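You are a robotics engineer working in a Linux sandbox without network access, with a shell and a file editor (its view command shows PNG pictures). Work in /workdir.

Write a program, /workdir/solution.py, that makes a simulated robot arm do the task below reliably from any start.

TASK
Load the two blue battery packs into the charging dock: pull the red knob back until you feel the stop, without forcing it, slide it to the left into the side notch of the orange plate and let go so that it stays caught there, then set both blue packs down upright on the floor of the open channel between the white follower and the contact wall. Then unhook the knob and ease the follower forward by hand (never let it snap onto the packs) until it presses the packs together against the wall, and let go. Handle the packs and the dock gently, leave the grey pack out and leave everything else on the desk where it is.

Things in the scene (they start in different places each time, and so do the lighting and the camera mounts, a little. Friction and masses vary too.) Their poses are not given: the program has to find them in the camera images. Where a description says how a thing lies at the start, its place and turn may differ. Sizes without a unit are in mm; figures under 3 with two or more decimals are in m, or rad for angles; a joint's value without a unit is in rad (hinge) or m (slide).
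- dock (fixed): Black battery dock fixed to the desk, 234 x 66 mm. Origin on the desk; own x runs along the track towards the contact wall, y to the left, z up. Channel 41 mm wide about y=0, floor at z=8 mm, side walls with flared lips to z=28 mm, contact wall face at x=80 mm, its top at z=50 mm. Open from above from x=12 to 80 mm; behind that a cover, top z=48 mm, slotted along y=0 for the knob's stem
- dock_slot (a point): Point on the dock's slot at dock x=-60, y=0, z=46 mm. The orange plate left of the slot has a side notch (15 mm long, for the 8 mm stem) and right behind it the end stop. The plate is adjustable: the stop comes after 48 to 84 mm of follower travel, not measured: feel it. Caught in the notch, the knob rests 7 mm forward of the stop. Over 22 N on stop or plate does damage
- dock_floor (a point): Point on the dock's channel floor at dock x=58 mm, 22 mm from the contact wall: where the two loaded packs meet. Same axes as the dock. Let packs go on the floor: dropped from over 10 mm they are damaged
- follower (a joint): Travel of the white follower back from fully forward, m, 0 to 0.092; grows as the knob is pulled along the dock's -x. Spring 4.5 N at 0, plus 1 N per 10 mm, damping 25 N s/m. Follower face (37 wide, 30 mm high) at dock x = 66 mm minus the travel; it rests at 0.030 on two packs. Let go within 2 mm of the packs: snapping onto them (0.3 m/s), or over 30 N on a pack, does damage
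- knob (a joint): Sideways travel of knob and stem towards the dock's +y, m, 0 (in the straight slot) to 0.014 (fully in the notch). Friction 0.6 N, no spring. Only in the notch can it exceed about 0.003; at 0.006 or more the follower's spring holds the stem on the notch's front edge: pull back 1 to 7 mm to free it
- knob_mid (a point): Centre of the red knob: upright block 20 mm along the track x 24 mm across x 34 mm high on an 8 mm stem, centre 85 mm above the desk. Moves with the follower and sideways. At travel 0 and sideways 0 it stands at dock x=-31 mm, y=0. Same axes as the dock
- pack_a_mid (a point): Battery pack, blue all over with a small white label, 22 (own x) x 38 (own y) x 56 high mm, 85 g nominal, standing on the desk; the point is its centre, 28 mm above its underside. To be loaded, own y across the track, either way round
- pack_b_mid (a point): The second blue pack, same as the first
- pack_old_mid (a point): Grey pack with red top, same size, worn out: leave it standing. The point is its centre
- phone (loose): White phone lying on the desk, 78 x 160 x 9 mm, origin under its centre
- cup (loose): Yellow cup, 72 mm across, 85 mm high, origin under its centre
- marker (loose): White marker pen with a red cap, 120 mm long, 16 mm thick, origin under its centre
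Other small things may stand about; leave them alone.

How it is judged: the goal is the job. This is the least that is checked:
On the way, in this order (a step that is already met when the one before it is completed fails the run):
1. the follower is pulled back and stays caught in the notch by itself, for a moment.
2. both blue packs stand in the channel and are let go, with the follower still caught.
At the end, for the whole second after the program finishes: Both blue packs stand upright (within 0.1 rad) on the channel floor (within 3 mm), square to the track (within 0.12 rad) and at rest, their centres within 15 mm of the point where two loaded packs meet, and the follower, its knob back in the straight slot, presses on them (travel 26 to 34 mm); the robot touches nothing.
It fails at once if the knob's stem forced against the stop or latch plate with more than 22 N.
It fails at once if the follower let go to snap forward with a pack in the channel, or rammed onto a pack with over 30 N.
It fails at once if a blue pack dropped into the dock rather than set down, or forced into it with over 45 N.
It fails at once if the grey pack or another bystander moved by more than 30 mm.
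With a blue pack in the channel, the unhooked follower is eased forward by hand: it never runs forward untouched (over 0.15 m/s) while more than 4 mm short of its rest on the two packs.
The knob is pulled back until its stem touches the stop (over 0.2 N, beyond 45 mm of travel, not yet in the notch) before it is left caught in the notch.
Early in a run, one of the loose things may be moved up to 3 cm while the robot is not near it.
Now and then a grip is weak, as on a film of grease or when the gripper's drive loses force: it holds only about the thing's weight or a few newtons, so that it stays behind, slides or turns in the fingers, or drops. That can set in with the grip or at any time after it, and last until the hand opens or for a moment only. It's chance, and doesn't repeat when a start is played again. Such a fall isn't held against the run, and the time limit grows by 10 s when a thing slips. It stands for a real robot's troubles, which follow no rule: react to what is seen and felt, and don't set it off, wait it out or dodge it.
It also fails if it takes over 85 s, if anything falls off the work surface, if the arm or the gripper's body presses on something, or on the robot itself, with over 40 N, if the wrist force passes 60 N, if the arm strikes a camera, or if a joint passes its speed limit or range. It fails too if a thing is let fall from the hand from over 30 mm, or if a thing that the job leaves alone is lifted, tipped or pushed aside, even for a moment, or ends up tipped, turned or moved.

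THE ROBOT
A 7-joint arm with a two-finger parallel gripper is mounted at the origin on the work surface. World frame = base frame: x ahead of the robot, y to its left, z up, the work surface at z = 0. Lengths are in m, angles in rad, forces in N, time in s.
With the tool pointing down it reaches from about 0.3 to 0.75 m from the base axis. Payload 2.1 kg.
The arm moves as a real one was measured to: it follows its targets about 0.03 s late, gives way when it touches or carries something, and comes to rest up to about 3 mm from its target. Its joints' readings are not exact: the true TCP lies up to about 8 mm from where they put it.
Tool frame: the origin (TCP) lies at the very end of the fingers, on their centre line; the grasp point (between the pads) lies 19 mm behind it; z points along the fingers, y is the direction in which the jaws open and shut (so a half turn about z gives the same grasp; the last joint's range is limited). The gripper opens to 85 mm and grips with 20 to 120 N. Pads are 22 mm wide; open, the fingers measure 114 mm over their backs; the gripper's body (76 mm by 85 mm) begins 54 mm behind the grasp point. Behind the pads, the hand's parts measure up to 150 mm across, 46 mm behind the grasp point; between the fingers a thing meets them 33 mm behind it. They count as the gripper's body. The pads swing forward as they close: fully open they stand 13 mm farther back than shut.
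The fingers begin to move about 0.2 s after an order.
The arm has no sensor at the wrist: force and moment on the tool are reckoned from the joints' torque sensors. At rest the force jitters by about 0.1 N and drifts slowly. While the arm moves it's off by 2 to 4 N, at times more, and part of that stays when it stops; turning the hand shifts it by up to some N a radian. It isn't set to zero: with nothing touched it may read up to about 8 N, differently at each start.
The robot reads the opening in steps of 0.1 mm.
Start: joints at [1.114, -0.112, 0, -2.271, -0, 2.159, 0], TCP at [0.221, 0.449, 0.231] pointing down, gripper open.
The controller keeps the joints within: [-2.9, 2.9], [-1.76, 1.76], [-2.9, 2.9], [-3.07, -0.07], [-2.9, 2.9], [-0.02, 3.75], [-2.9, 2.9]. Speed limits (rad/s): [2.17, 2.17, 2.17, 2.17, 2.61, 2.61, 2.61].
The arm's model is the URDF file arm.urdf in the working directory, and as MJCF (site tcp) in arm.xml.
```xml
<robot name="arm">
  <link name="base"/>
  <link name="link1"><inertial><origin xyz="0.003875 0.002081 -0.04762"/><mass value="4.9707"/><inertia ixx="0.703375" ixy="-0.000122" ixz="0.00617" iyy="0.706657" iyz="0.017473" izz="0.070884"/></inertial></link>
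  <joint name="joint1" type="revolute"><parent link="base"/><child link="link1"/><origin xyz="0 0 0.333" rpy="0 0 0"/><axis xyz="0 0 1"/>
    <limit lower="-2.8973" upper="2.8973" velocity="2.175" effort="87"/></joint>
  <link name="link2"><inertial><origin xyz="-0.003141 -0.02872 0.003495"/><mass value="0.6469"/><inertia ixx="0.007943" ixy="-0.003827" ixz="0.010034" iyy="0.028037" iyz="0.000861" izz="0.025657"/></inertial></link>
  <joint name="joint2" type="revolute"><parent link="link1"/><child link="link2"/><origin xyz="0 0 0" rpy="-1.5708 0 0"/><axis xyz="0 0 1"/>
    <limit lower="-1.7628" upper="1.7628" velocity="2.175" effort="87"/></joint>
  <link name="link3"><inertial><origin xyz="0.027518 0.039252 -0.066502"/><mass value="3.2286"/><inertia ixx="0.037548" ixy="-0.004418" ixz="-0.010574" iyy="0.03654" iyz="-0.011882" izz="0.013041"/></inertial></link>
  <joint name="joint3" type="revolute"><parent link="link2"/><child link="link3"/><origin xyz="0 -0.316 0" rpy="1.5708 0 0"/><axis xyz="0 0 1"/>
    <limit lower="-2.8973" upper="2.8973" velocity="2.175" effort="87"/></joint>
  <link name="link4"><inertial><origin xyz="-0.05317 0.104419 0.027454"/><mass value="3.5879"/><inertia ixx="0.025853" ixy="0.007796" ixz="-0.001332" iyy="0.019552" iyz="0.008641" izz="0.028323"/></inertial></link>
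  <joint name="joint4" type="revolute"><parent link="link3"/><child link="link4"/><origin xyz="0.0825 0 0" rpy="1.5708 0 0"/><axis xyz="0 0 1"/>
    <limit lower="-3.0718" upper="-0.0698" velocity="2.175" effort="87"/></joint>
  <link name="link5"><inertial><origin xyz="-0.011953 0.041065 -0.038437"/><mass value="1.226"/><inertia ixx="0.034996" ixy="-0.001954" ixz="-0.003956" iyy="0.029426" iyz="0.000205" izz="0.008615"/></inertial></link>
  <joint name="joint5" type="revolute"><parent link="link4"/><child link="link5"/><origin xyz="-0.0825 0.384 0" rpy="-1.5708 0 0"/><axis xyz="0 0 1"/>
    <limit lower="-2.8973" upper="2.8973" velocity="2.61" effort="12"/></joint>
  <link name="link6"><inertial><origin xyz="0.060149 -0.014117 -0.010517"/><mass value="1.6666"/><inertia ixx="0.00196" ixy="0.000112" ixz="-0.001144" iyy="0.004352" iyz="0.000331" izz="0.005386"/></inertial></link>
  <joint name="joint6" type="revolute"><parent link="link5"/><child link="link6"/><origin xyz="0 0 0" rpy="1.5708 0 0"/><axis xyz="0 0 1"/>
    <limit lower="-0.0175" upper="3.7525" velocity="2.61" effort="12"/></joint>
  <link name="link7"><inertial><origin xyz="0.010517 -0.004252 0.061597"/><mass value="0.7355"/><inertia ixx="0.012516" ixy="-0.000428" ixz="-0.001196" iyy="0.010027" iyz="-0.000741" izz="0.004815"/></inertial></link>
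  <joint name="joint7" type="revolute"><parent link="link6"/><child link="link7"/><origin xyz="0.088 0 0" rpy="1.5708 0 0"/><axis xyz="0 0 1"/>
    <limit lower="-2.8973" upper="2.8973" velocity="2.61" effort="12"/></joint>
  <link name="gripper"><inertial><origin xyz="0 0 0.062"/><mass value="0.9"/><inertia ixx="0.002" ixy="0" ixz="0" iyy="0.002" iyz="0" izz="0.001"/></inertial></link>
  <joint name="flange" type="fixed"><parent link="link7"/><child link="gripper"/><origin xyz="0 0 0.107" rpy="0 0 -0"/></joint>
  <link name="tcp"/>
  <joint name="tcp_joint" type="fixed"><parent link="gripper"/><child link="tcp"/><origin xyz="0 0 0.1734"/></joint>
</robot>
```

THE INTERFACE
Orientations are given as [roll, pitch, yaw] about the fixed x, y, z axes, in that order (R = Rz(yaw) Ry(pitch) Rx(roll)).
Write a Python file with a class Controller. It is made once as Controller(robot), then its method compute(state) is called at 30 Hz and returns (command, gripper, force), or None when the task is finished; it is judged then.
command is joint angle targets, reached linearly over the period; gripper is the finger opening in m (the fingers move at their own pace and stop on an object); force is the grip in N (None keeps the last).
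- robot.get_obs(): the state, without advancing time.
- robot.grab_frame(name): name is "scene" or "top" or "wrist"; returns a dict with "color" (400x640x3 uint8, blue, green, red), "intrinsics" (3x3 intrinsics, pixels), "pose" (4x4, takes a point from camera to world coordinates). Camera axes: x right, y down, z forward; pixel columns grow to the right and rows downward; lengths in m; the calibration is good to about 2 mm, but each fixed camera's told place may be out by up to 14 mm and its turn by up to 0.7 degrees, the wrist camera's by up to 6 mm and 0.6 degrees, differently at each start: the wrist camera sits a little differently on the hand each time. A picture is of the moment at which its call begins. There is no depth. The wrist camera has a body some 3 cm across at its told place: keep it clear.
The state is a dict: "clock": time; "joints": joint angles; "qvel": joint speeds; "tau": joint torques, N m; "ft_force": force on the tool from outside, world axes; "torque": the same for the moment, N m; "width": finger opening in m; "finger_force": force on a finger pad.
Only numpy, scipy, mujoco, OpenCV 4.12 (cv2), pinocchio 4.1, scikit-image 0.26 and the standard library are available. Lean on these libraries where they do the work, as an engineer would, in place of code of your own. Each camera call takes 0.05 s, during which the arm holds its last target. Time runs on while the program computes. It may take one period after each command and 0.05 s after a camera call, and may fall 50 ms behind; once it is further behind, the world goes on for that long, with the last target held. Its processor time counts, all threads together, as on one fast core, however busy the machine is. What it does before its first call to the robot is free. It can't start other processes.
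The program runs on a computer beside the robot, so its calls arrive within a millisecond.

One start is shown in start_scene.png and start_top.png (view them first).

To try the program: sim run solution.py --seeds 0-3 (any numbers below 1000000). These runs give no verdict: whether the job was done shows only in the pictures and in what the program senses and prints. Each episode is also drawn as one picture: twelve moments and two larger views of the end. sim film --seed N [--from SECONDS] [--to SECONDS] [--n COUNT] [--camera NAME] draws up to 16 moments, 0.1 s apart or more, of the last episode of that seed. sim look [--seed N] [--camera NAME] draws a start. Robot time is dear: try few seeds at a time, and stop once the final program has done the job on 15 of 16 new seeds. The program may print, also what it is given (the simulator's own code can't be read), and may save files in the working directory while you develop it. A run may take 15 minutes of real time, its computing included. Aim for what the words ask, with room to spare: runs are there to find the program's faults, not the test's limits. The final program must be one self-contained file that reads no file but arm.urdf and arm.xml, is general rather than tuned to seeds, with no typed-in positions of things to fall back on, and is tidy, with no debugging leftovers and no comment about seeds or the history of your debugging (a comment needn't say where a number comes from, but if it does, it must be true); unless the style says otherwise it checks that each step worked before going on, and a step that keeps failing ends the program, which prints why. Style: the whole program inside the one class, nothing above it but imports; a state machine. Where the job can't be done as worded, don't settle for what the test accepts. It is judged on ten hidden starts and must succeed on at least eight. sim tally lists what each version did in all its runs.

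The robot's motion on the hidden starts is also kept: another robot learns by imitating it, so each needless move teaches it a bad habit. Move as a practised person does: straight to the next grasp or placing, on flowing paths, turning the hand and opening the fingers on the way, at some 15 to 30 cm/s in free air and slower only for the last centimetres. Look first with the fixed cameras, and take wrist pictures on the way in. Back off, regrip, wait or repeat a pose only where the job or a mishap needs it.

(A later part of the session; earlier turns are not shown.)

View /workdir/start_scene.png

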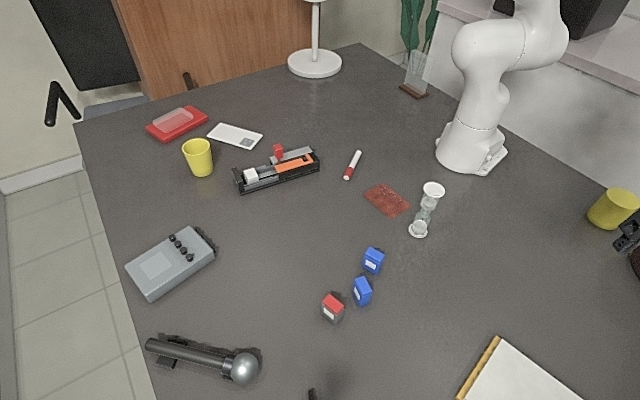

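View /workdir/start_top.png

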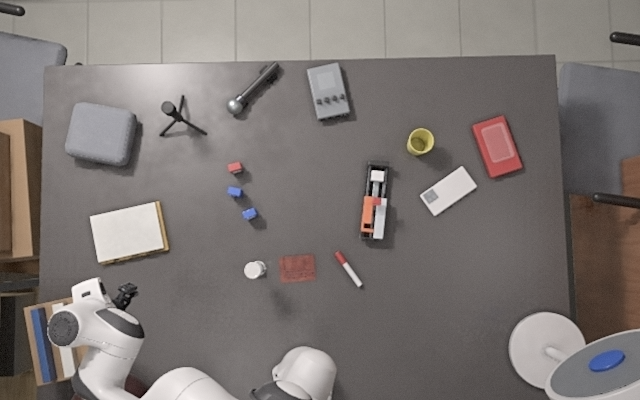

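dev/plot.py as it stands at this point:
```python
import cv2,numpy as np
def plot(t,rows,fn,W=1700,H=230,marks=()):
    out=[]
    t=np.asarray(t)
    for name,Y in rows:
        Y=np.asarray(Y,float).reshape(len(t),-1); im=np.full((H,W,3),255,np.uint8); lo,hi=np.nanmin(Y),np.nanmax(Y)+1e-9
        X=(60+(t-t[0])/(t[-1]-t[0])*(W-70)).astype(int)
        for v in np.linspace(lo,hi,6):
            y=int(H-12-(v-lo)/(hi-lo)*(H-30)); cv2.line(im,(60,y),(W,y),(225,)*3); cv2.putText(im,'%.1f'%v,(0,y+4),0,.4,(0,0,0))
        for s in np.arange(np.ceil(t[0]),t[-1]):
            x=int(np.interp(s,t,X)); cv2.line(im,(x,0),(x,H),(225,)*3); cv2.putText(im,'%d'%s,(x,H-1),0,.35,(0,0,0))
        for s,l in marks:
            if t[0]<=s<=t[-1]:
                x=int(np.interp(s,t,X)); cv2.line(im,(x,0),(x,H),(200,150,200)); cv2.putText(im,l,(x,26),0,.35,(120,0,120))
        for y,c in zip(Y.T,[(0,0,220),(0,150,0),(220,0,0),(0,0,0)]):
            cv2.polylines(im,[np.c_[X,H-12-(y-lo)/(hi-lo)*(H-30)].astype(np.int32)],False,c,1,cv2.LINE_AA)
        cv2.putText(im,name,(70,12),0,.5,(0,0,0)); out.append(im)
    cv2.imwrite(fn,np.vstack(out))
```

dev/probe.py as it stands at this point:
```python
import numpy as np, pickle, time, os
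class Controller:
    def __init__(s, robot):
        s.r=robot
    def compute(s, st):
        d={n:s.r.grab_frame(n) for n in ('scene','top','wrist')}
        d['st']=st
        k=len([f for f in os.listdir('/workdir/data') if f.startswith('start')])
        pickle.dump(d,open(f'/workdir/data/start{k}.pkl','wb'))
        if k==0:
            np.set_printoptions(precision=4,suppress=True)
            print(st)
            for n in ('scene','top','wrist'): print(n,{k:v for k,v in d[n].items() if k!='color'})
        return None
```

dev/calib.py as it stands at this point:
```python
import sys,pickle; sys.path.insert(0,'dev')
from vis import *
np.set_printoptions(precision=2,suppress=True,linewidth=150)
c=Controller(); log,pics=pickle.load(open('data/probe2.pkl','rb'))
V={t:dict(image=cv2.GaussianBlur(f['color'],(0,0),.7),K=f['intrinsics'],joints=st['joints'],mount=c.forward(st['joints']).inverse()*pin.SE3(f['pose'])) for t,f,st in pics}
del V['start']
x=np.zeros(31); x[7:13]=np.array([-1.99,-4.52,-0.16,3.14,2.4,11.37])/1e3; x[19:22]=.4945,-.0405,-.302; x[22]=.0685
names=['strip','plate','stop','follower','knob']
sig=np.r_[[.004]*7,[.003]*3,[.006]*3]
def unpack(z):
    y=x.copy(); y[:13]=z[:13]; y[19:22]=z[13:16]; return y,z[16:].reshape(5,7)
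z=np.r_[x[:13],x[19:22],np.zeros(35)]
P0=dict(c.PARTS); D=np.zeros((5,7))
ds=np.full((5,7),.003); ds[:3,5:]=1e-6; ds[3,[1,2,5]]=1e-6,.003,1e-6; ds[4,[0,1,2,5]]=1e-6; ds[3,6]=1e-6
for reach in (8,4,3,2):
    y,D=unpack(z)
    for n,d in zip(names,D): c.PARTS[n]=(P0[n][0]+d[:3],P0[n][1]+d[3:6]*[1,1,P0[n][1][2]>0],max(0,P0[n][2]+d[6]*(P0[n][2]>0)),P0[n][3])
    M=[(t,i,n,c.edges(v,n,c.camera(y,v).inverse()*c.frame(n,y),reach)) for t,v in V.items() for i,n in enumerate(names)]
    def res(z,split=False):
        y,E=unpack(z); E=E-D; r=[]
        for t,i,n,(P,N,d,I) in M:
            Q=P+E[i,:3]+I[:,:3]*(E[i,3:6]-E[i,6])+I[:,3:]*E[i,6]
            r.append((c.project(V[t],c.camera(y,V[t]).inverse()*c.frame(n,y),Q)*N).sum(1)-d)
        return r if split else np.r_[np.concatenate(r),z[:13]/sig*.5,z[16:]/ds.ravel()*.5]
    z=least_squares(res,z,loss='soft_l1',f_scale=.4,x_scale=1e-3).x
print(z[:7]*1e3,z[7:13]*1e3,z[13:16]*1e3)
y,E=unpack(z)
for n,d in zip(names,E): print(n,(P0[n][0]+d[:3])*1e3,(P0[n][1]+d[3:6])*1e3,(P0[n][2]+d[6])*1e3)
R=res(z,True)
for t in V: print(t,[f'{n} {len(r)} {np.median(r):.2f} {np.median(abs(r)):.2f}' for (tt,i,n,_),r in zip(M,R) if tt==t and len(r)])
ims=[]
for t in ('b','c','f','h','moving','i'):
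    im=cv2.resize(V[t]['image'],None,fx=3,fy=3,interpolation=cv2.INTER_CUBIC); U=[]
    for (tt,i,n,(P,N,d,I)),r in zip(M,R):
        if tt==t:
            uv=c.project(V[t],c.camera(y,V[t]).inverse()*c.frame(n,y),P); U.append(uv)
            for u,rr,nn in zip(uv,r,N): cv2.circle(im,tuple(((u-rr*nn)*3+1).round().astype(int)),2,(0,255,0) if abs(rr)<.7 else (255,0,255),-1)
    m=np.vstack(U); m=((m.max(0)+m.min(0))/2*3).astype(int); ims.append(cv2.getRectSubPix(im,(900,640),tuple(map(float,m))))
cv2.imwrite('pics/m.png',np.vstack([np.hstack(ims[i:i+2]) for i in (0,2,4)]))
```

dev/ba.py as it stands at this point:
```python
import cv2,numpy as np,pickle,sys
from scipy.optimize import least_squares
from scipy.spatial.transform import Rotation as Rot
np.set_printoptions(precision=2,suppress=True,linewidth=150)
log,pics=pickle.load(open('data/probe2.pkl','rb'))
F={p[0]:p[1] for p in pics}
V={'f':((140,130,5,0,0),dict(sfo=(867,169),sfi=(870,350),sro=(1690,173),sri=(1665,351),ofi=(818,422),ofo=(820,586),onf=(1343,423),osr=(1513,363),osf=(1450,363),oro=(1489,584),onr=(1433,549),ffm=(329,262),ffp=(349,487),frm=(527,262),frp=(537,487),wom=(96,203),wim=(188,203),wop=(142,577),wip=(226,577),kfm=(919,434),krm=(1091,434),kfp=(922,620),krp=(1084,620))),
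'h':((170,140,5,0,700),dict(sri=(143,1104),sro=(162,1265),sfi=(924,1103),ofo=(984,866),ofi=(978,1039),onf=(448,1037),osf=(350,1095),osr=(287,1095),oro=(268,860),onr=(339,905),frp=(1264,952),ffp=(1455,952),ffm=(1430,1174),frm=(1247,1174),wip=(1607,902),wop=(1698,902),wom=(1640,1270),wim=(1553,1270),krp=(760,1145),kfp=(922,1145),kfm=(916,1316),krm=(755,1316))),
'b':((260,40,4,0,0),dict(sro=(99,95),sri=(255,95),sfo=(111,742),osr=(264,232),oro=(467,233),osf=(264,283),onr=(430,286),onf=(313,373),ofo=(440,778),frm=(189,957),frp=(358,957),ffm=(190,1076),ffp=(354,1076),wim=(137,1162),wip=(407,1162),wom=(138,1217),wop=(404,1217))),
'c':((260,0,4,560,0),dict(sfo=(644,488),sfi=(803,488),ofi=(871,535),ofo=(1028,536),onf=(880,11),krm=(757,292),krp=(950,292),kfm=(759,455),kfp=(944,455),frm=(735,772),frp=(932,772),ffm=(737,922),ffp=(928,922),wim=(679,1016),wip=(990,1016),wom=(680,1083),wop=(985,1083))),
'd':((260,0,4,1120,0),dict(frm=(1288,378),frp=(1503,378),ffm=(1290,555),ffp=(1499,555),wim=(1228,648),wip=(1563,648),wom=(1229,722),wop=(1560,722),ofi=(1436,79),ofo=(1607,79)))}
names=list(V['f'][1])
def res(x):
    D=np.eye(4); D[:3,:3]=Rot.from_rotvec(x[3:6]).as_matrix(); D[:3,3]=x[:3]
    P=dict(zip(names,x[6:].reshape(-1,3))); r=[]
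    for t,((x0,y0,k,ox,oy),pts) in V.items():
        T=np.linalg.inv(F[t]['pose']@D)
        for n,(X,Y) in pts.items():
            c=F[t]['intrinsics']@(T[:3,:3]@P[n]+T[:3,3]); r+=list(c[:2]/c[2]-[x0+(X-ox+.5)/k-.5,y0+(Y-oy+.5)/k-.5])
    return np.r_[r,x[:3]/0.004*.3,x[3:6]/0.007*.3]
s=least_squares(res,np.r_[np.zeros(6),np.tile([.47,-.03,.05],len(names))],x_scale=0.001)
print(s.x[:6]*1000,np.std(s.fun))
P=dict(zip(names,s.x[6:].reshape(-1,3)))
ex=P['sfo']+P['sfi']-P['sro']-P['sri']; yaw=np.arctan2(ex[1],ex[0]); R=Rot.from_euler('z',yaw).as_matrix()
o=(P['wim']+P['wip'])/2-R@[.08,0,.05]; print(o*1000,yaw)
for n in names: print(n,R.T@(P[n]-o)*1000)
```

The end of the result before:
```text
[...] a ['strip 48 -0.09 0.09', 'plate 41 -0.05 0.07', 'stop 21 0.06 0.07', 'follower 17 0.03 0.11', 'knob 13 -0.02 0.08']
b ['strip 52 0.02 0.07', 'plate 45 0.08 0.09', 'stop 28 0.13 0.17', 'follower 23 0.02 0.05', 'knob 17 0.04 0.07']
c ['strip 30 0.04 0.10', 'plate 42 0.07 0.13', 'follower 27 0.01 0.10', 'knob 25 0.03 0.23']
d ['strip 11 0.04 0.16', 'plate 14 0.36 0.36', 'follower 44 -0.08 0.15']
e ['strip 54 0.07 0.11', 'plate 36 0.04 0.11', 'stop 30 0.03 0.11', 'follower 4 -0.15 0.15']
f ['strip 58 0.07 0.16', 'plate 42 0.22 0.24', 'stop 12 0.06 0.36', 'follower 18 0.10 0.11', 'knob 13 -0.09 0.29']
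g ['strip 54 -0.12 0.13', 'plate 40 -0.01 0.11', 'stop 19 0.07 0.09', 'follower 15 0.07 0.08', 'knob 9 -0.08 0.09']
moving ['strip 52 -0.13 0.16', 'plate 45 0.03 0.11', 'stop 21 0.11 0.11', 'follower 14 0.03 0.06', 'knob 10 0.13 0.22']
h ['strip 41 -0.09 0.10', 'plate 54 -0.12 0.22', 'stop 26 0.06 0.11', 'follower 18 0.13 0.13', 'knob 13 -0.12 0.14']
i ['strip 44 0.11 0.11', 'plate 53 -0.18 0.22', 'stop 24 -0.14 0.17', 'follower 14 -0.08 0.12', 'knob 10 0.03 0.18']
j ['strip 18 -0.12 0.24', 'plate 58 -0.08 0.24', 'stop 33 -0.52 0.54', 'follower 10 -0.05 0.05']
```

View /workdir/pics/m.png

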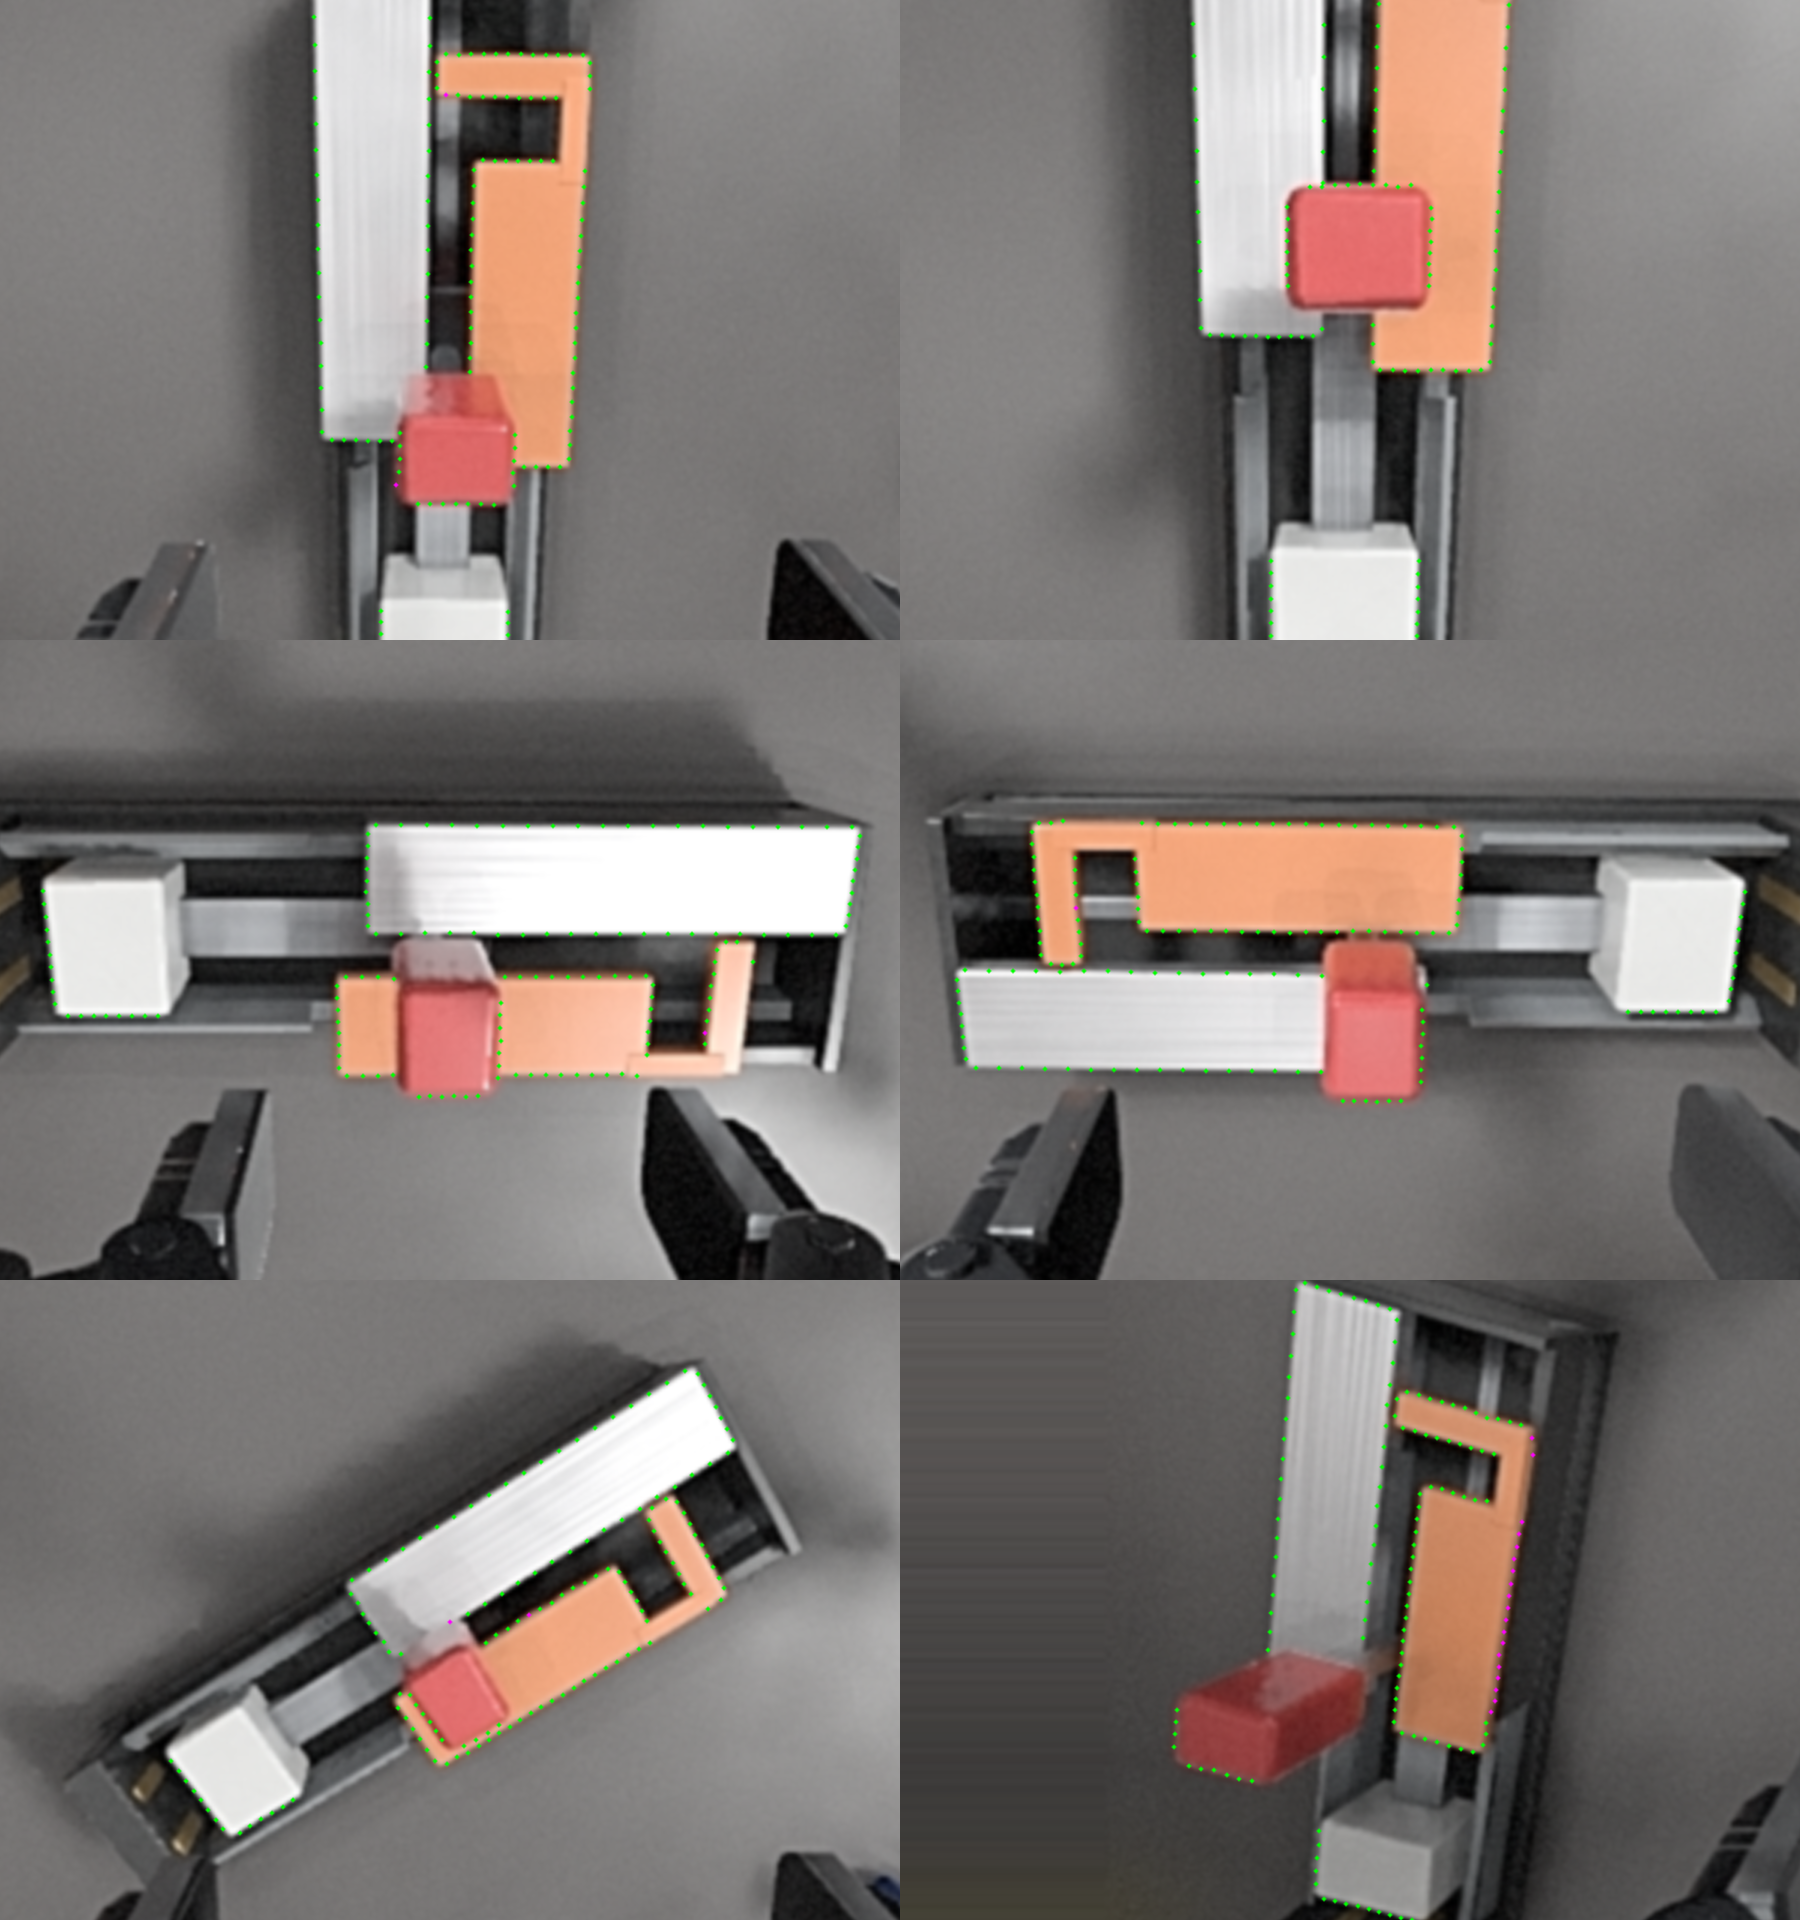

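```bash
cd /workdir; cat > solution.py <<'E'
import itertools

import cv2
import numpy as np
import pinocchio as pin
from scipy.optimize import least_squares
from scipy.signal.windows import tukey


class Controller:
    """Loads two battery packs into the spring-loaded charging dock."""

    PERIOD = 1 / 30
    TRIES = 4

    JOINTS, MOUNT, SHAKE = slice(0, 7), slice(7, 13), slice(13, 19)
    DOCK, STOP, TRAVEL, SIDE, PACK = slice(19, 22), 22, 23, 24, slice(25, 31)
    PRIOR = np.r_[[0.004] * 7, [0.003] * 3, [0.006] * 3, [0.0002] * 3, [0.0005] * 3,
                  0.03, 0.03, 0.1, 0.02, 0.0003, 0.0003, [0.01] * 6]
    ON_DESK = np.array([0.02, 0.02, 0.0015, 0.005, 0.005, 0.3])
    IN_HAND = np.array([0.004, 0.0004, 0.004, 0.005, 0.1, 0.005])

    PARTS = {
        "strip": ((-0.075, -0.0194, 0.0457), (0.0598, 0.0136, 0), 0, "white"),
        "plate": ((0.0202, 0.0189, 0.0453), (0.040, 0.0136, 0), 0, "orange"),
        "stop": ((-0.0398, 0.0143, 0.0453), (0.005, 0.0182, 0), 0, "orange"),
        "follower": ((0.051, 0, 0.0238), (0.015, 0.0185, 0.015), 0.001, "white"),
        "knob": ((-0.031, 0, 0.085), (0.0098, 0.0118, 0.017), 0.0026, "red"),
        "pack": ((0, 0, 0), (0.011, 0.019, 0.028), 0.0015, "blue")}
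    DOCK_PARTS = ("strip", "plate", "stop", "follower", "knob")
    COLOURS = {
        "white": ((1, 0, 0), [((0, 0, 140), (180, 45, 255))]),
        "orange": ((-0.5, 0, 1), [((7, 70, 120), (20, 255, 255))]),
        "red": ((1, -2, 1), [((0, 70, 70), (5, 255, 255)), ((168, 70, 70), (180, 255, 255))]),
        "blue": ((1, 0, -1), [((102, 110, 45), (125, 255, 255))])}
    CORNERS = np.array(list(itertools.product((-1, 1), repeat=3)))
    COMPASS = np.array([(np.cos(a), np.sin(a)) for a in np.arange(24) * np.pi / 12]).T

    KNOB_X, KNOB_GRASP_Z, KNOB_CLEAR_Z = -0.031, 0.074, 0.122
    FLOOR_Z, WALL_X, FOLLOWER_X, LOADED_TRAVEL = 0.008, 0.080, 0.066, 0.030
    NOTCH_PLAY, NOTCH_SIDE = 0.007, 0.0125

    def __init__(self, robot):
        self.robot = robot
        self.model = pin.buildModelFromUrdf("arm.urdf")
        self.data = self.model.createData()
        self.tcp = self.model.getFrameId("tcp")
        self.profile = np.cumsum(tukey(401, 0.75))
        self.profile /= self.profile[-1]
        self.x = np.zeros(len(self.PRIOR))
        self.covariance = np.diag(self.PRIOR ** 2)
        self.joint_offsets = np.zeros(7)
        self.moves, self.time = [], 0.0
        self.forces = []
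        self.opening, self.grip = 0.085, 40
        self.packs, self.loaded = [], []
        self.attempts = {}
        self.q = None
        self.step = self.survey()

    def compute(self, state):
        self.state = state
        self.forces = self.forces[-1:] + [np.array(state["ft_force"])]
        if self.q is None:
            self.q = np.array(state["joints"])
            self.goal = self.pose = self.hand()
        while True:
            try:
                next(self.step)
                return self.advance(), self.opening, self.grip
            except StopIteration as finished:
                if finished.value is None:
                    return None
                self.step = finished.value()

    def retry(self, state, reason):
        self.attempts[reason] = self.attempts.get(reason, 0) + 1
        if self.attempts[reason] >= self.TRIES:
            print(f"Giving up: {reason}.")
            return None
        print(f"Trying again: {reason}.")
        return state

    # ---- states

    def survey(self):
        view = self.picture("top")
        found = self.find_dock(view)
        blobs = [self.on_plane(view, outline.mean(axis=0), 0.04) for outline in self.blobs(view, "blue")]
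        self.packs = []
        for outline in self.blobs(view, "blue"):
            pose, misfit = yield from self.match_on_desk(view, outline, lying=False)
            if pose is not None and misfit < 1.3 and 0.3 < np.hypot(*pose.translation[:2]) < 0.8:
                self.packs.append(pose)
        if not found or len(self.packs) != 2:
            yield from self.wait(0.3)
            return self.retry(self.survey, "the dock and two blue packs are not all in view")
        return self.reach_knob

    def reach_knob(self):
        seen_from_top = self.dock()
        hover = self.at_knob(self.KNOB_CLEAR_Z)
        duration = self.duration(hover)
        self.go(hover, duration, axes=[0, 1])
        self.go(hover, duration + 0.2, axes=[3, 4], delay=0.3)
        self.go(hover, 1.3, axes=[2], delay=duration - 0.7)
        yield from self.wait(duration - 0.65)
        view = self.picture()
        self.find_dock(view)
        yield from self.fit(view, self.DOCK_PARTS, (10, 5, 2.5))
        self.go(self.at_knob(self.KNOB_CLEAR_Z), 0.8)
        self.opening = 0.044
        yield from self.until_left(0.35)
        good = yield from self.fit(self.picture(), self.DOCK_PARTS, (10, 5, 2.5))
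        if not good:
            return None
        shift = self.dock().translation - seen_from_top.translation
        self.packs = [pin.SE3(pack.rotation, pack.translation + shift) for pack in self.packs]
        yield from self.grip_knob()
        return self.pull_to_stop

    def grip_knob(self):
        self.go(self.at_knob(self.KNOB_GRASP_Z), 0.4, axes=[0, 1, 3, 4])
        self.go(self.at_knob(self.KNOB_GRASP_Z), 0.7, axes=[2])
        yield from self.until_left(0.1)
        self.opening, self.grip = 0.0, 40
        yield from self.wait(0.2)
        self.tare = self.force()
        yield from self.fingers_at_rest()
        self.anchor = self.in_dock(self.hand()) + (self.x[self.TRAVEL], -self.x[self.SIDE], 0)

    def pull_to_stop(self):
        start = self.travel()
        self.shift(dx=-(self.x[self.STOP] - 0.005 - start), duration=1.1)
        yield from self.until_left(0.35)
        self.shift(dx=-0.016, duration=1.2)
        yield from self.until_left(0.85)
        level = []
        while self.moves:
            extra = self.pull() - 100 * self.travel()
            level.append(extra)
            if len(level) > 3 and extra > np.median(level) + 4:
                self.halt()
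                self.x[self.TRAVEL] = self.x[self.STOP]
                return self.hook
            yield
        return None

    def hook(self):
        self.shift(dx=0.003, duration=0.3)
        self.shift(dy=self.NOTCH_SIDE, duration=0.6, delay=0.15)
        yield from self.until_left(0)
        self.x[self.TRAVEL], self.x[self.SIDE] = self.travel(), self.NOTCH_SIDE
        self.forget([self.TRAVEL, self.SIDE], 0.005)
        yield from self.fit(self.picture(), self.DOCK_PARTS, (10, 5, 2.5))
        held = self.pull()
        self.shift(dx=0.012, duration=1.0)
        while self.moves and self.pull() > 2:
            yield
        self.halt()
        self.x[self.TRAVEL] = self.x[self.STOP] - self.NOTCH_PLAY
        self.forget([self.TRAVEL, self.SIDE], 0.002)
        yield from self.let_go(0.052)
        return self.reach_pack

    def reach_pack(self):
        self.packs.sort(key=lambda pack: np.linalg.norm(pack.translation[:2] - self.goal[:2]))
        hover = self.at_pack(self.packs[0], 0.125)
        self.go(hover, 0.6, axes=[2])
        yield from self.until_left(0.25)
        self.go(hover, self.duration(hover))
        yield from self.until_left(0.4)
        yield from self.look_at_pack()
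        self.go(self.at_pack(self.packs[0], 0.075), 0.65)
        yield from self.until_left(0.3)
        yield from self.look_at_pack()
        grasp = self.at_pack(self.packs[0], 0.030)
        self.go(grasp, 0.3, axes=[0, 1, 3, 4])
        self.go(grasp, 0.65, axes=[2])
        yield from self.until_left(0.15)
        self.opening, self.grip = 0.0, 25
        yield from self.fingers_at_rest()
        self.held = self.tool().inverse() * self.packs[0]
        self.held.translation[1] = 0
        self.held.rotation = pin.rpy.rpyToMatrix(np.pi, 0, 0)
        return self.carry

    def carry(self):
        hover = self.at_slot(0.068)
        self.go(hover, 0.7, axes=[2])
        yield from self.until_left(0.3)
        self.go(hover, self.duration(hover))
        yield from self.until_left(0.3)
        view = self.picture()
        yield from self.fit(view, self.DOCK_PARTS + ("pack",), (8, 4, 2.5), self.held, in_hand=True)
        self.held = self.pack_pose(self.x, self.held)
        return self.set_down

    def set_down(self):
        self.go(self.at_slot(0.005), 0.35, axes=[0, 1, 3, 4])
        self.go(self.at_slot(0.005), 0.95, axes=[2])
        yield from self.until_left(0.3)
        self.go(self.at_slot(-0.008), 0.9)
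        yield from self.until_left(0.75)
        level = []
        while self.moves:
            level.append(self.force()[2])
            if len(level) > 2 and level[-1] > np.median(level) + 4:
                break
            yield
        self.halt()
        self.loaded.append(self.tool() * self.held)
        self.packs.pop(0)
        yield from self.let_go(0.052)
        return self.reach_pack if self.packs else self.return_to_knob

    def return_to_knob(self):
        hover = self.at_knob(self.KNOB_CLEAR_Z)
        self.go(hover, 0.8, axes=[2])
        yield from self.until_left(0.45)
        self.go(hover, self.duration(hover))
        self.opening = 0.044
        yield from self.until_left(0.3)
        yield from self.fit(self.picture(), self.DOCK_PARTS, (8, 4, 2.5))
        yield from self.grip_knob()
        return self.unhook

    def unhook(self):
        self.shift(dx=-0.005, duration=0.45)
        yield from self.until_left(0.05)
        self.shift(dy=-self.x[self.SIDE], duration=0.6)
        yield from self.until_left(0)
        return self.ease_forward

    def ease_forward(self):
        self.shift(dx=self.travel() - self.LOADED_TRAVEL - 0.005, duration=1.2)
        yield from self.until_left(0.35)
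        self.shift(dx=0.014, duration=1.2)
        while self.moves and not (self.pull() < 1 and self.travel() < 0.034):
            yield
        self.halt()
        self.x[self.TRAVEL], self.x[self.SIDE] = self.LOADED_TRAVEL, 0
        self.forget([self.TRAVEL, self.SIDE], 0.003)
        yield from self.let_go(0.05)
        self.go(self.at_knob(0.14), 0.7)
        yield from self.until_left(0)
        yield from self.fit(self.picture(), self.DOCK_PARTS, (8, 4, 2.5))
        return None

    # ---- hand poses: (x, y, z, yaw, pitch)

    def at_knob(self, z):
        return np.r_[self.dock() * np.array([self.KNOB_X - self.x[self.TRAVEL], self.x[self.SIDE], z]),
                     self.x[self.DOCK][2] - np.pi / 2, 0]

    def at_pack(self, pack, z):
        yaw = np.arctan2(pack.rotation[1, 0], pack.rotation[0, 0])
        return np.r_[pack.translation[:2], z, self.nearest(yaw, self.x[self.DOCK][2]), 0]

    def at_slot(self, height):
        gap = min(0.005, (self.WALL_X - self.FOLLOWER_X + self.x[self.TRAVEL] - 0.044) / 3)
        x = self.WALL_X - gap - 0.011 - len(self.loaded) * (0.022 + gap)
        pack = self.dock() * pin.SE3(np.eye(3), np.array([x, 0, self.FLOOR_Z + 0.028 + height]))
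        return self.as_vector(pack * self.held.inverse())

    @staticmethod
    def nearest(yaw, reference):
        return reference + (yaw - reference + np.pi / 2) % np.pi - np.pi / 2

    @staticmethod
    def as_vector(pose):
        _, pitch, yaw = pin.rpy.matrixToRpy(pose.rotation)
        return np.r_[pose.translation, yaw, pitch]

    @staticmethod
    def as_pose(vector):
        return pin.SE3(pin.rpy.rpyToMatrix(np.pi, vector[4], vector[3]), vector[:3].copy())

    # ---- motion

    def go(self, goal, duration, axes=range(5), delay=0.0):
        change = np.zeros(5)
        change[axes] = (goal - self.goal)[axes]
        self.goal = self.goal + change
        self.moves.append((change, self.time + delay, duration))

    def shift(self, duration, dx=0.0, dy=0.0, delay=0.0):
        self.go(self.goal + np.r_[self.dock().rotation @ (dx, dy, 0), 0, 0], duration, delay=delay)

    def halt(self):
        self.goal, self.moves = self.pose, []

    def duration(self, goal):
        change = np.abs(goal - self.goal)
        distance = np.linalg.norm(change[:3])
        return max(distance / 0.2, 2.2 * np.sqrt(distance), change[3:].max() / 1.15, 0.4)

    def advance(self):
        self.time += self.PERIOD
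        self.moves = [move for move in self.moves if self.time < move[1] + move[2]]
        self.pose = self.goal.copy()
        for change, start, duration in self.moves:
            done = np.interp((self.time - start) / duration, np.linspace(0, 1, len(self.profile)), self.profile)
            self.pose -= change * (1 - done)
        self.joint_offsets += 0.15 * (self.x[self.JOINTS] - self.joint_offsets)
        target, q = self.as_pose(self.pose), self.q + self.joint_offsets
        driven = [0, 1, 3, 4, 5, 6]
        for _ in range(3):
            error = pin.log6(self.forward(q).inverse() * target).vector
            jacobian = pin.computeFrameJacobian(self.model, self.data, q, self.tcp)[:, driven]
            q[driven] += np.linalg.solve(jacobian.T @ jacobian + 1e-5 * np.eye(6), jacobian.T @ error)
        q = np.clip(q - self.joint_offsets, self.model.lowerPositionLimit + 0.03, self.model.upperPositionLimit - 0.03)
        change = q - self.q
        self.q = self.q + change / max(1, np.max(np.abs(change) / (0.85 * self.model.velocityLimit * self.PERIOD)))
        return self.q.copy()

    def wait(self, seconds):
        for _ in range(round(seconds / self.PERIOD)):
            yield

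    def left(self):
        return max([start + duration - self.time for _, start, duration in self.moves], default=0)

    def until_left(self, seconds):
        while self.left() > seconds:
            yield

    def fingers_at_rest(self):
        for _ in range(40):
            before = self.state["width"]
            yield
            if abs(self.state["width"] - before) < 0.0003 and (self.state["finger_force"] > 5 or before < 0.005):
                return

    def let_go(self, opening):
        gripped = self.state["width"]
        self.opening = opening
        for _ in range(30):
            if self.state["width"] > gripped + 0.004:
                return
            yield

    # ---- what the arm senses

    def forward(self, q):
        pin.forwardKinematics(self.model, self.data, q)
        return pin.updateFramePlacement(self.model, self.data, self.tcp).copy()

    def tool(self):
        return self.forward(self.state["joints"] + self.joint_offsets)

    def hand(self):
        return self.as_vector(self.tool())

    def in_dock(self, vector):
        return self.dock().actInv(vector[:3])

    def force(self):
        return self.dock().rotation.T @ np.mean(self.forces, axis=0)

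    def pull(self):
        return (self.force() - self.tare)[0]

    def travel(self):
        return (self.anchor - self.in_dock(self.hand()))[0]

    # ---- vision

    def picture(self, name="wrist"):
        joints = np.array(self.robot.get_obs()["joints"])
        frame = self.robot.grab_frame(name)
        view = {"image": cv2.GaussianBlur(frame["color"], (0, 0), 0.7), "K": frame["intrinsics"],
                "told": pin.SE3(np.array(frame["pose"]))}
        if name == "wrist":
            view.update(joints=joints, mount=self.forward(joints).inverse() * view["told"])
        return view

    def lens(self, view, x):
        return view["mount"] * pin.exp6(x[self.MOUNT] + x[self.SHAKE])

    def camera(self, view, x):
        if "mount" not in view:
            return view["told"]
        return self.forward(view["joints"] + x[self.JOINTS]) * self.lens(view, x)

    def dock(self, x=None):
        px, py, yaw = (self.x if x is None else x)[self.DOCK]
        return pin.SE3(pin.rpy.rpyToMatrix(0, 0, yaw), np.array([px, py, 0]))

    def part_offset(self, part, x):
        back = {"strip": 0, "plate": x[self.STOP], "stop": x[self.STOP]}.get(part, x[self.TRAVEL])
        return np.array([-back, x[self.SIDE] if part == "knob" else 0, 0])

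    def pack_pose(self, x, base):
        return self.displaced(base, x[self.PACK])

    @staticmethod
    def displaced(pose, change):
        return pin.SE3(pin.exp3(change[3:]) @ pose.rotation, pose.translation + change[:3])

    @staticmethod
    def project(view, pose, points):
        rays = (points @ pose.rotation.T + pose.translation) @ view["K"].T
        return rays[..., :2] / rays[..., 2:]

    def on_plane(self, view, pixel, z):
        camera = self.camera(view, self.x)
        ray = camera.rotation @ np.linalg.solve(view["K"], np.r_[pixel, 1])
        return camera.translation + ray * (z - camera.translation[2]) / ray[2]

    def mask(self, image, colour):
        hsv = cv2.cvtColor(image, cv2.COLOR_BGR2HSV)
        return sum(cv2.inRange(hsv, low, high) for low, high in self.COLOURS[colour][1])

    def blobs(self, view, colour):
        outlines, _ = cv2.findContours(self.mask(view["image"], colour), cv2.RETR_EXTERNAL, cv2.CHAIN_APPROX_NONE)
        least = 150 if "mount" in view else 25
        return [outline[:, 0].astype(float) for outline in outlines if cv2.contourArea(outline) > least]

    def find_dock(self, view):
        """Rough dock pose: the turn about an orange patch at which most parts show their own colour."""
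        masks = {colour: self.mask(view["image"], colour) / 255 for colour in ("white", "orange", "red")}
        to_camera = self.camera(view, self.x).inverse()
        spread = np.array(list(itertools.product((-0.75, -0.25, 0.25, 0.75), (-0.5, 0.5), (1,))))
        yaws = np.arange(-np.pi, np.pi, 0.04)
        turns = np.array([pin.rpy.rpyToMatrix(0, 0, yaw) for yaw in yaws])
        best, x = 0.6, self.x.copy()
        found = False
        for outline in self.blobs(view, "orange"):
            centre = self.on_plane(view, (outline.min(axis=0) + outline.max(axis=0)) / 2, 0.045)
            if not 0.25 < np.hypot(*centre[:2]) < 0.85:
                continue
            for x[self.STOP] in np.arange(0.048, 0.085, 0.004):
                origins = centre - turns @ (0.008 - x[self.STOP], 0.017, 0.045)
                score = 0
                for part in self.DOCK_PARTS:
                    middle, half, _, colour = self.PARTS[part]
                    points = middle + spread * half + self.part_offset(part, x)
                    uv = self.project(view, to_camera, origins[:, None] + points @ turns.transpose(0, 2, 1))
                    score += cv2.remap(masks[colour], uv.astype(np.float32), None, cv2.INTER_LINEAR).mean(axis=1) / 5
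                if score.max() > best:
                    best, found = score.max(), True
                    tied = np.flatnonzero(score > best - 0.01)
                    i = tied[len(tied) // 2]
                    self.x[self.DOCK], self.x[self.STOP] = (*origins[i, :2], yaws[i]), x[self.STOP]
        return found

    def match(self, view, outline, to_camera, starts, free):
        """The pack pose whose silhouette best fills the outline, and its misfit in pixels."""
        _, half, radius, _ = self.PARTS["pack"]
        corners = self.CORNERS * (np.array(half) - radius / 3)
        extent = (outline @ self.COMPASS).max(axis=0)

        def posed(values, start):
            change = np.zeros(6)
            change[free] = values
            return self.displaced(start, change)

        def misfit(values, start):
            return (self.project(view, to_camera * posed(values, start), corners) @ self.COMPASS).max(axis=0) - extent

        results = []
        for start in starts:
            result = least_squares(misfit, np.zeros(3), args=(start,), x_scale=(0.01, 0.01, 0.5), max_nfev=8)
            results.append((posed(result.x, start), np.sqrt(np.mean(result.fun ** 2))))
        yield from ()
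        return min(results, key=lambda result: result[1])

    def match_on_desk(self, view, outline, lying):
        centre = self.on_plane(view, (outline.min(axis=0) + outline.max(axis=0)) / 2, 0.028)
        starts = [pin.SE3(pin.rpy.rpyToMatrix(0, 0, yaw), centre) for yaw in (-1, 0, 1)]
        return (yield from self.match(view, outline, self.camera(view, self.x).inverse(), starts, [0, 1, 5]))

    def look_at_pack(self):
        view = self.picture()
        outline = min(self.blobs(view, "blue"), key=lambda outline: np.linalg.norm(
            self.on_plane(view, outline.mean(axis=0), 0.028) - self.packs[0].translation))
        pose, misfit = yield from self.match_on_desk(view, outline, False)
        yield from self.fit(view, ("pack",), (4, 2.5), pose)
        self.packs[0] = self.pack_pose(self.x, pose)

    def edges(self, view, part, pose, reach):
        """Points on a part's silhouette, their image normals, and where along these the edge is seen."""
        centre, half, radius, colour = self.PARTS[part]
        corners = centre + self.CORNERS * (np.array(half) - radius)
        uv, eye = self.project(view, pose, corners), pose.inverse().translation
        ring = cv2.convexHull(uv.astype(np.float32), returnPoints=False).ravel()
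        points, normals = [np.empty((0, 3))], [np.empty((0, 2))]
        for a, b in zip(ring, np.roll(ring, -1)):
            length = np.linalg.norm(uv[b] - uv[a])
            if length < 8 or (part in ("follower", "knob") and self.CORNERS[[a, b], 2].min() < 0):
                continue
            outward = np.cross(corners[b] - eye, corners[a] - eye)
            along = np.linspace(3 / length, 1 - 3 / length, int(np.clip(length / 4, 2, 20)))[:, None]
            points.append(corners[a] + along * (corners[b] - corners[a]) + radius * outward / np.linalg.norm(outward))
            normals.append(np.tile((uv[b] - uv[a])[::-1] * (1, -1) / length, (len(along), 1)))
        points, normals = np.vstack(points), np.vstack(normals)
        if not len(points):
            return points, normals, np.empty(0)
        uv = self.project(view, pose, points)
        steps = np.arange(-reach - 2, reach + 2.1, 0.5)
        grid = (uv[:, None] + steps[:, None] * normals[:, None]).astype(np.float32)
        lines = cv2.remap(view["image"], grid, None, cv2.INTER_LINEAR, borderMode=cv2.BORDER_REPLICATE)
        drop = -np.gradient(lines @ np.array(self.COLOURS[colour][0], float), axis=1)
        inside = np.roll(self.mask(lines, colour) > 0, 4, axis=1)
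        score = (drop * inside * np.exp(-0.5 * (steps / reach) ** 2))[:, 4:-4]
        around = score.argmax(axis=1)[:, None] + np.arange(1, 8)
        found = np.average(steps[around], weights=np.take_along_axis(drop, around, 1).clip(1e-3) ** 2, axis=1)
        good = (score.max(axis=1) > 5) & np.all((uv > 4) & (uv < np.array(view["image"].shape[1::-1]) - 5), axis=1)
        return points[good], normals[good], ((uv * normals).sum(axis=1) + found)[good]

    def forget(self, index, sigma):
        index = np.arange(len(self.x))[index]
        self.covariance[index, :] = 0
        self.covariance[:, index] = 0
        self.covariance[index, index] = np.square(sigma)

    def fit(self, view, parts, reaches, pack=None, in_hand=False):
        """Updates the estimate from the parts' edges in a wrist picture (an iterated Kalman update)."""
        self.x[self.SHAKE] = self.x[self.PACK] = 0
        self.forget(self.SHAKE, self.PRIOR[self.SHAKE])
        self.forget(self.PACK, self.IN_HAND if in_hand else self.ON_DESK)
        root = np.linalg.cholesky(self.covariance)

        def poses(x):
            to_camera = self.camera(view, x).inverse()
            dock = to_camera * self.dock(x)
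            parent = self.lens(view, x).inverse() if in_hand else to_camera
            return [parent * self.pack_pose(x, pack) if part == "pack"
                    else dock * pin.SE3(np.eye(3), self.part_offset(part, x)) for part in parts]

        def errors(z):
            return [(self.project(view, pose, points) * normals).sum(axis=1) - seen
                    for pose, (points, normals, seen) in zip(poses(self.x + root @ z), marks)]

        z = np.zeros(len(self.x))
        for reach in reaches:
            marks = [self.edges(view, part, pose, reach) for part, pose in zip(parts, poses(self.x + root @ z))]
            error = np.concatenate(errors(z))
            jacobian = np.array([np.concatenate(errors(z + step)) - error for step in 1e-4 * np.eye(len(z))]).T / 1e-4
            linear = error - jacobian @ z
            for scale in np.geomspace(reach, 0.5, 6):
                weight = 1 / (1 + ((linear + jacobian @ z) / scale) ** 2)
                information = np.eye(len(z)) + jacobian.T @ (jacobian * weight[:, None])
                z = -np.linalg.solve(information, jacobian.T @ (weight * linear))
            yield
        self.inliers = {part: int(np.sum(np.abs(error) < 1)) for part, error in zip(parts, errors(z))}
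        self.x = self.x + root @ z
        self.covariance = root @ np.linalg.solve(information, root.T)
        return True
E
cat > dev/wrap.txt <<'E'


import pickle as _pk, time as _t, os as _os, traceback as _tb
_Base = Controller
class Controller(_Base):
    def __init__(s, robot):
        super().__init__(robot); s._log=[]; s._pics=[]; s._ev=[]; s._name=None
        np.set_printoptions(precision=1,suppress=True,linewidth=200)
    def _dump(s):
        k=len([f for f in _os.listdir('/workdir/data') if f.startswith('run')])
        for p in s._pics:
            p['told']=p['told'].homogeneous
            if 'mount' in p: p['mount']=p['mount'].homogeneous
        _pk.dump((s._log,s._pics,s._ev),open(f'/workdir/data/run{k}.pkl','wb')); print('log',k,'max cpu ms',round(max(l['cpu'] for l in s._log[10:] or s._log)*1e3))
    def picture(s,name='wrist'):
        v=super().picture(name); v['t']=s.state['clock']; v['x0']=s.x.copy(); v['id']=len(s._pics); s._pics.append(v); return v
    def edges(s,view,part,pose,reach):
        r=super().edges(view,part,pose,reach); view.setdefault('marks',{})[part]=s.project(view,pose,r[0]); return r
    def fit(s,view,parts,*a,**k):
        r=yield from super().fit(view,parts,*a,**k); x=s.x*1e3
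        view['x1']=s.x.copy()
        if _V: print(f"  {view['t']:.1f} pic{view['id']} ok={bool(r)} {list(s.inliers.values())} mount {x[7:13]} dock {x[19:22]} stop/trav/side {x[22:25]}", f"pack {x[25:31]}" if 'pack' in parts else '')
        return r
    def compute(s,st):
        t0=_t.process_time()
        try: r=super().compute(st)
        except Exception:
            print(_tb.format_exc()); r=None
        n=s.step.__name__
        if n!=s._name: s._name=n; s._ev.append((st['clock'],n))
        s._log.append(dict(st=st,cmd=s.pose.copy(),hand=s.hand(),dock=s.x[19:22].copy(),cpu=_t.process_time()-t0,open=s.opening))
        if r is None or (st['clock']>84 and not hasattr(s,'_d')):
            s._d=1; print(' '.join(f'{n}@{t:.1f}' for t,n in s._ev)); s._dump()
        return r
E
cat > dev/run.sh <<'E'
cd /workdir; (cat solution.py dev/wrap.txt; echo "_V=${2:-1}") > dev/dbg.py; sim run dev/dbg.py --seeds $1
E
cat > dev/show.py <<'E'
import sys,pickle,numpy as np,cv2; sys.path.insert(0,'dev')
from plot import plot
log,pics,ev=pickle.load(open(f'data/run{sys.argv[1]}.pkl','rb'))
if len(sys.argv)>3: log=[l for l in log if float(sys.argv[2])<=l['st']['clock']<=float(sys.argv[3])]; pics=[p for p in pics if float(sys.argv[2])<=p['t']<=float(sys.argv[3])]
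d=log[-1]['dock']; c,s=np.cos(d[2]),np.sin(d[2]); R=np.array([[c,-s,0],[s,c,0],[0,0,1]])
t=np.array([l['st']['clock'] for l in log]); H=(np.array([l['hand'][:3] for l in log])-[d[0],d[1],0])@R; C=(np.array([l['cmd'][:3] for l in log])-[d[0],d[1],0])@R
E=H-np.roll(C,2,0); E[:2]=0
plot(t,[('hand in dock',H*1e3),('err',np.clip(E*1e3,-5,5)),('F',np.array([l['st']['ft_force'] for l in log])@R),('w,ff',[(l['st']['width']*1e3,l['st']['finger_force']) for l in log]),('speed',np.linalg.norm(np.gradient(H,t,axis=0),axis=1)*100)],'pics/p.png',marks=ev,H=260)
ims=[]
for p in pics:
    im=p['image'].copy()
    for U in p.get('marks',{}).values():
        for u in U: cv2.circle(im,tuple(u.round().astype(int)),1,(0,255,0),-1)
    cv2.putText(im,f"{p['id']} t={p['t']:.1f}",(5,20),0,.6,(0,255,255),2); ims.append(im)
ims=ims[:15]
while len(ims)%3: ims.append(ims[0]*0)
if ims: cv2.imwrite('pics/m.png',np.vstack([np.hstack(ims[i:i+3]) for i in range(0,len(ims),3)]))
E
cat > dev/off.py <<'E'
import sys,pickle,time; sys.path.insert(0,'.')
from solution import *
np.set_printoptions(precision=1,suppress=True,linewidth=200)
d=pickle.load(open('data/start0.pkl','rb')); log,pics=pickle.load(open('data/probe2.pkl','rb'))
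class R:
    def get_obs(s): return s.st
    def grab_frame(s,n): return s.f
r=R(); c=Controller(r); r.st=d['st']; r.f=d['top']
def run(g):
    t=time.process_time()
    try:
        while 1: next(g)
    except StopIteration as e: print('ms',round((time.process_time()-t)*1e3)); return e.value
print(run(c.survey()),c.x[19:23]*1e3,[c.at_pack(p,0)*1e3 for p in c.packs])
P={t:(f,st) for t,f,st in pics}
for t in ('moving','h','j','c'):
    r.f,r.st=P[t]; v=c.picture()
    if t=='moving': print(c.find_dock(v),c.x[19:23]*1e3)
    run(c.fit(v,c.DOCK_PARTS,(10,5,2.5))); print(t,c.inliers,c.x[:25]*1e3)
c.packs.sort(key=lambda p:p.translation[0])
for t in 'ij':
    r.f,r.st=P[t]; run(c.look_at_pack()); print(c.inliers,c.x[25:]*1e3,c.at_pack(c.packs[0],0)*1e3)
E
python dev/off.py
```

```text
Trying again: the dock and two blue packs are not all in view.
ms 78
<bound method Controller.survey of <solution.Controller object at 0x7f8265dbc590>> [ 493.8  -33.  -301.6   68. ] []
True [ 496.   -35.6 -261.6   68. ]
ms 17
moving {'strip': 52, 'plate': 45, 'stop': 21, 'follower': 14, 'knob': 6} [   0.     3.3   -0.    -3.3    0.4   -3.3   -0.    -0.     0.     0.     4.4    5.8    1.6   -0.     0.     0.     0.     0.     0.   491.9  -34.8 -290.6   67.9    0.1    0. ]
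ms 17
h {'strip': 41, 'plate': 54, 'stop': 26, 'follower': 18, 'knob': 13} [   0.1    4.     0.1   -4.1   -0.3   -4.4   -0.    -1.9   -4.    -1.8    4.     3.7    1.4   -0.    -0.    -0.    -0.    -0.    -0.   489.1  -39.5 -291.5   68.     0.1   -0.1]
ms 19
j {'strip': 18, 'plate': 47, 'stop': 25, 'follower': 10, 'knob': 0} [   0.1    4.1   -0.1   -5.1   -0.2   -5.4   -0.2   -2.2   -3.1   -2.4    6.9    4.6    1.4   -0.     0.    -0.     0.1   -0.    -0.   488.   -39.6 -291.6   68.     0.1   -0.1]
ms 19
c {'strip': 30, 'plate': 42, 'stop': 0, 'follower': 27, 'knob': 23} [  -0.1    2.7    3.4   -6.1   -1.2   -5.7    0.7   -1.9   -2.8   -2.3    7.7    3.9    3.2    0.1   -0.    -0.    -0.     0.1    0.1  487.7  -38.4 -290.2   68.     0.1   -0.1]
Traceback (most recent call last):
  File "/workdir/dev/off.py", line 22, in <module>
    r.f,r.st=P[t]; run(c.look_at_pack()); print(c.inliers,c.x[25:]*1e3,c.at_pack(c.packs[0],0)*1e3)
                   ~~~^^^^^^^^^^^^^^^^^^
  File "/workdir/dev/off.py", line 12, in run
    while 1: next(g)
             ~~~~^^^
  File "/workdir/solution.py", line 476, in look_at_pack
    outline = min(self.blobs(view, "blue"), key=lambda outline: np.linalg.norm(
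  File "/workdir/solution.py", line 477, in <lambda>
    self.on_plane(view, outline.mean(axis=0), 0.028) - self.packs[0].translation))
                                                       ~~~~~~~~~~^^^
IndexError: list index out of range
```

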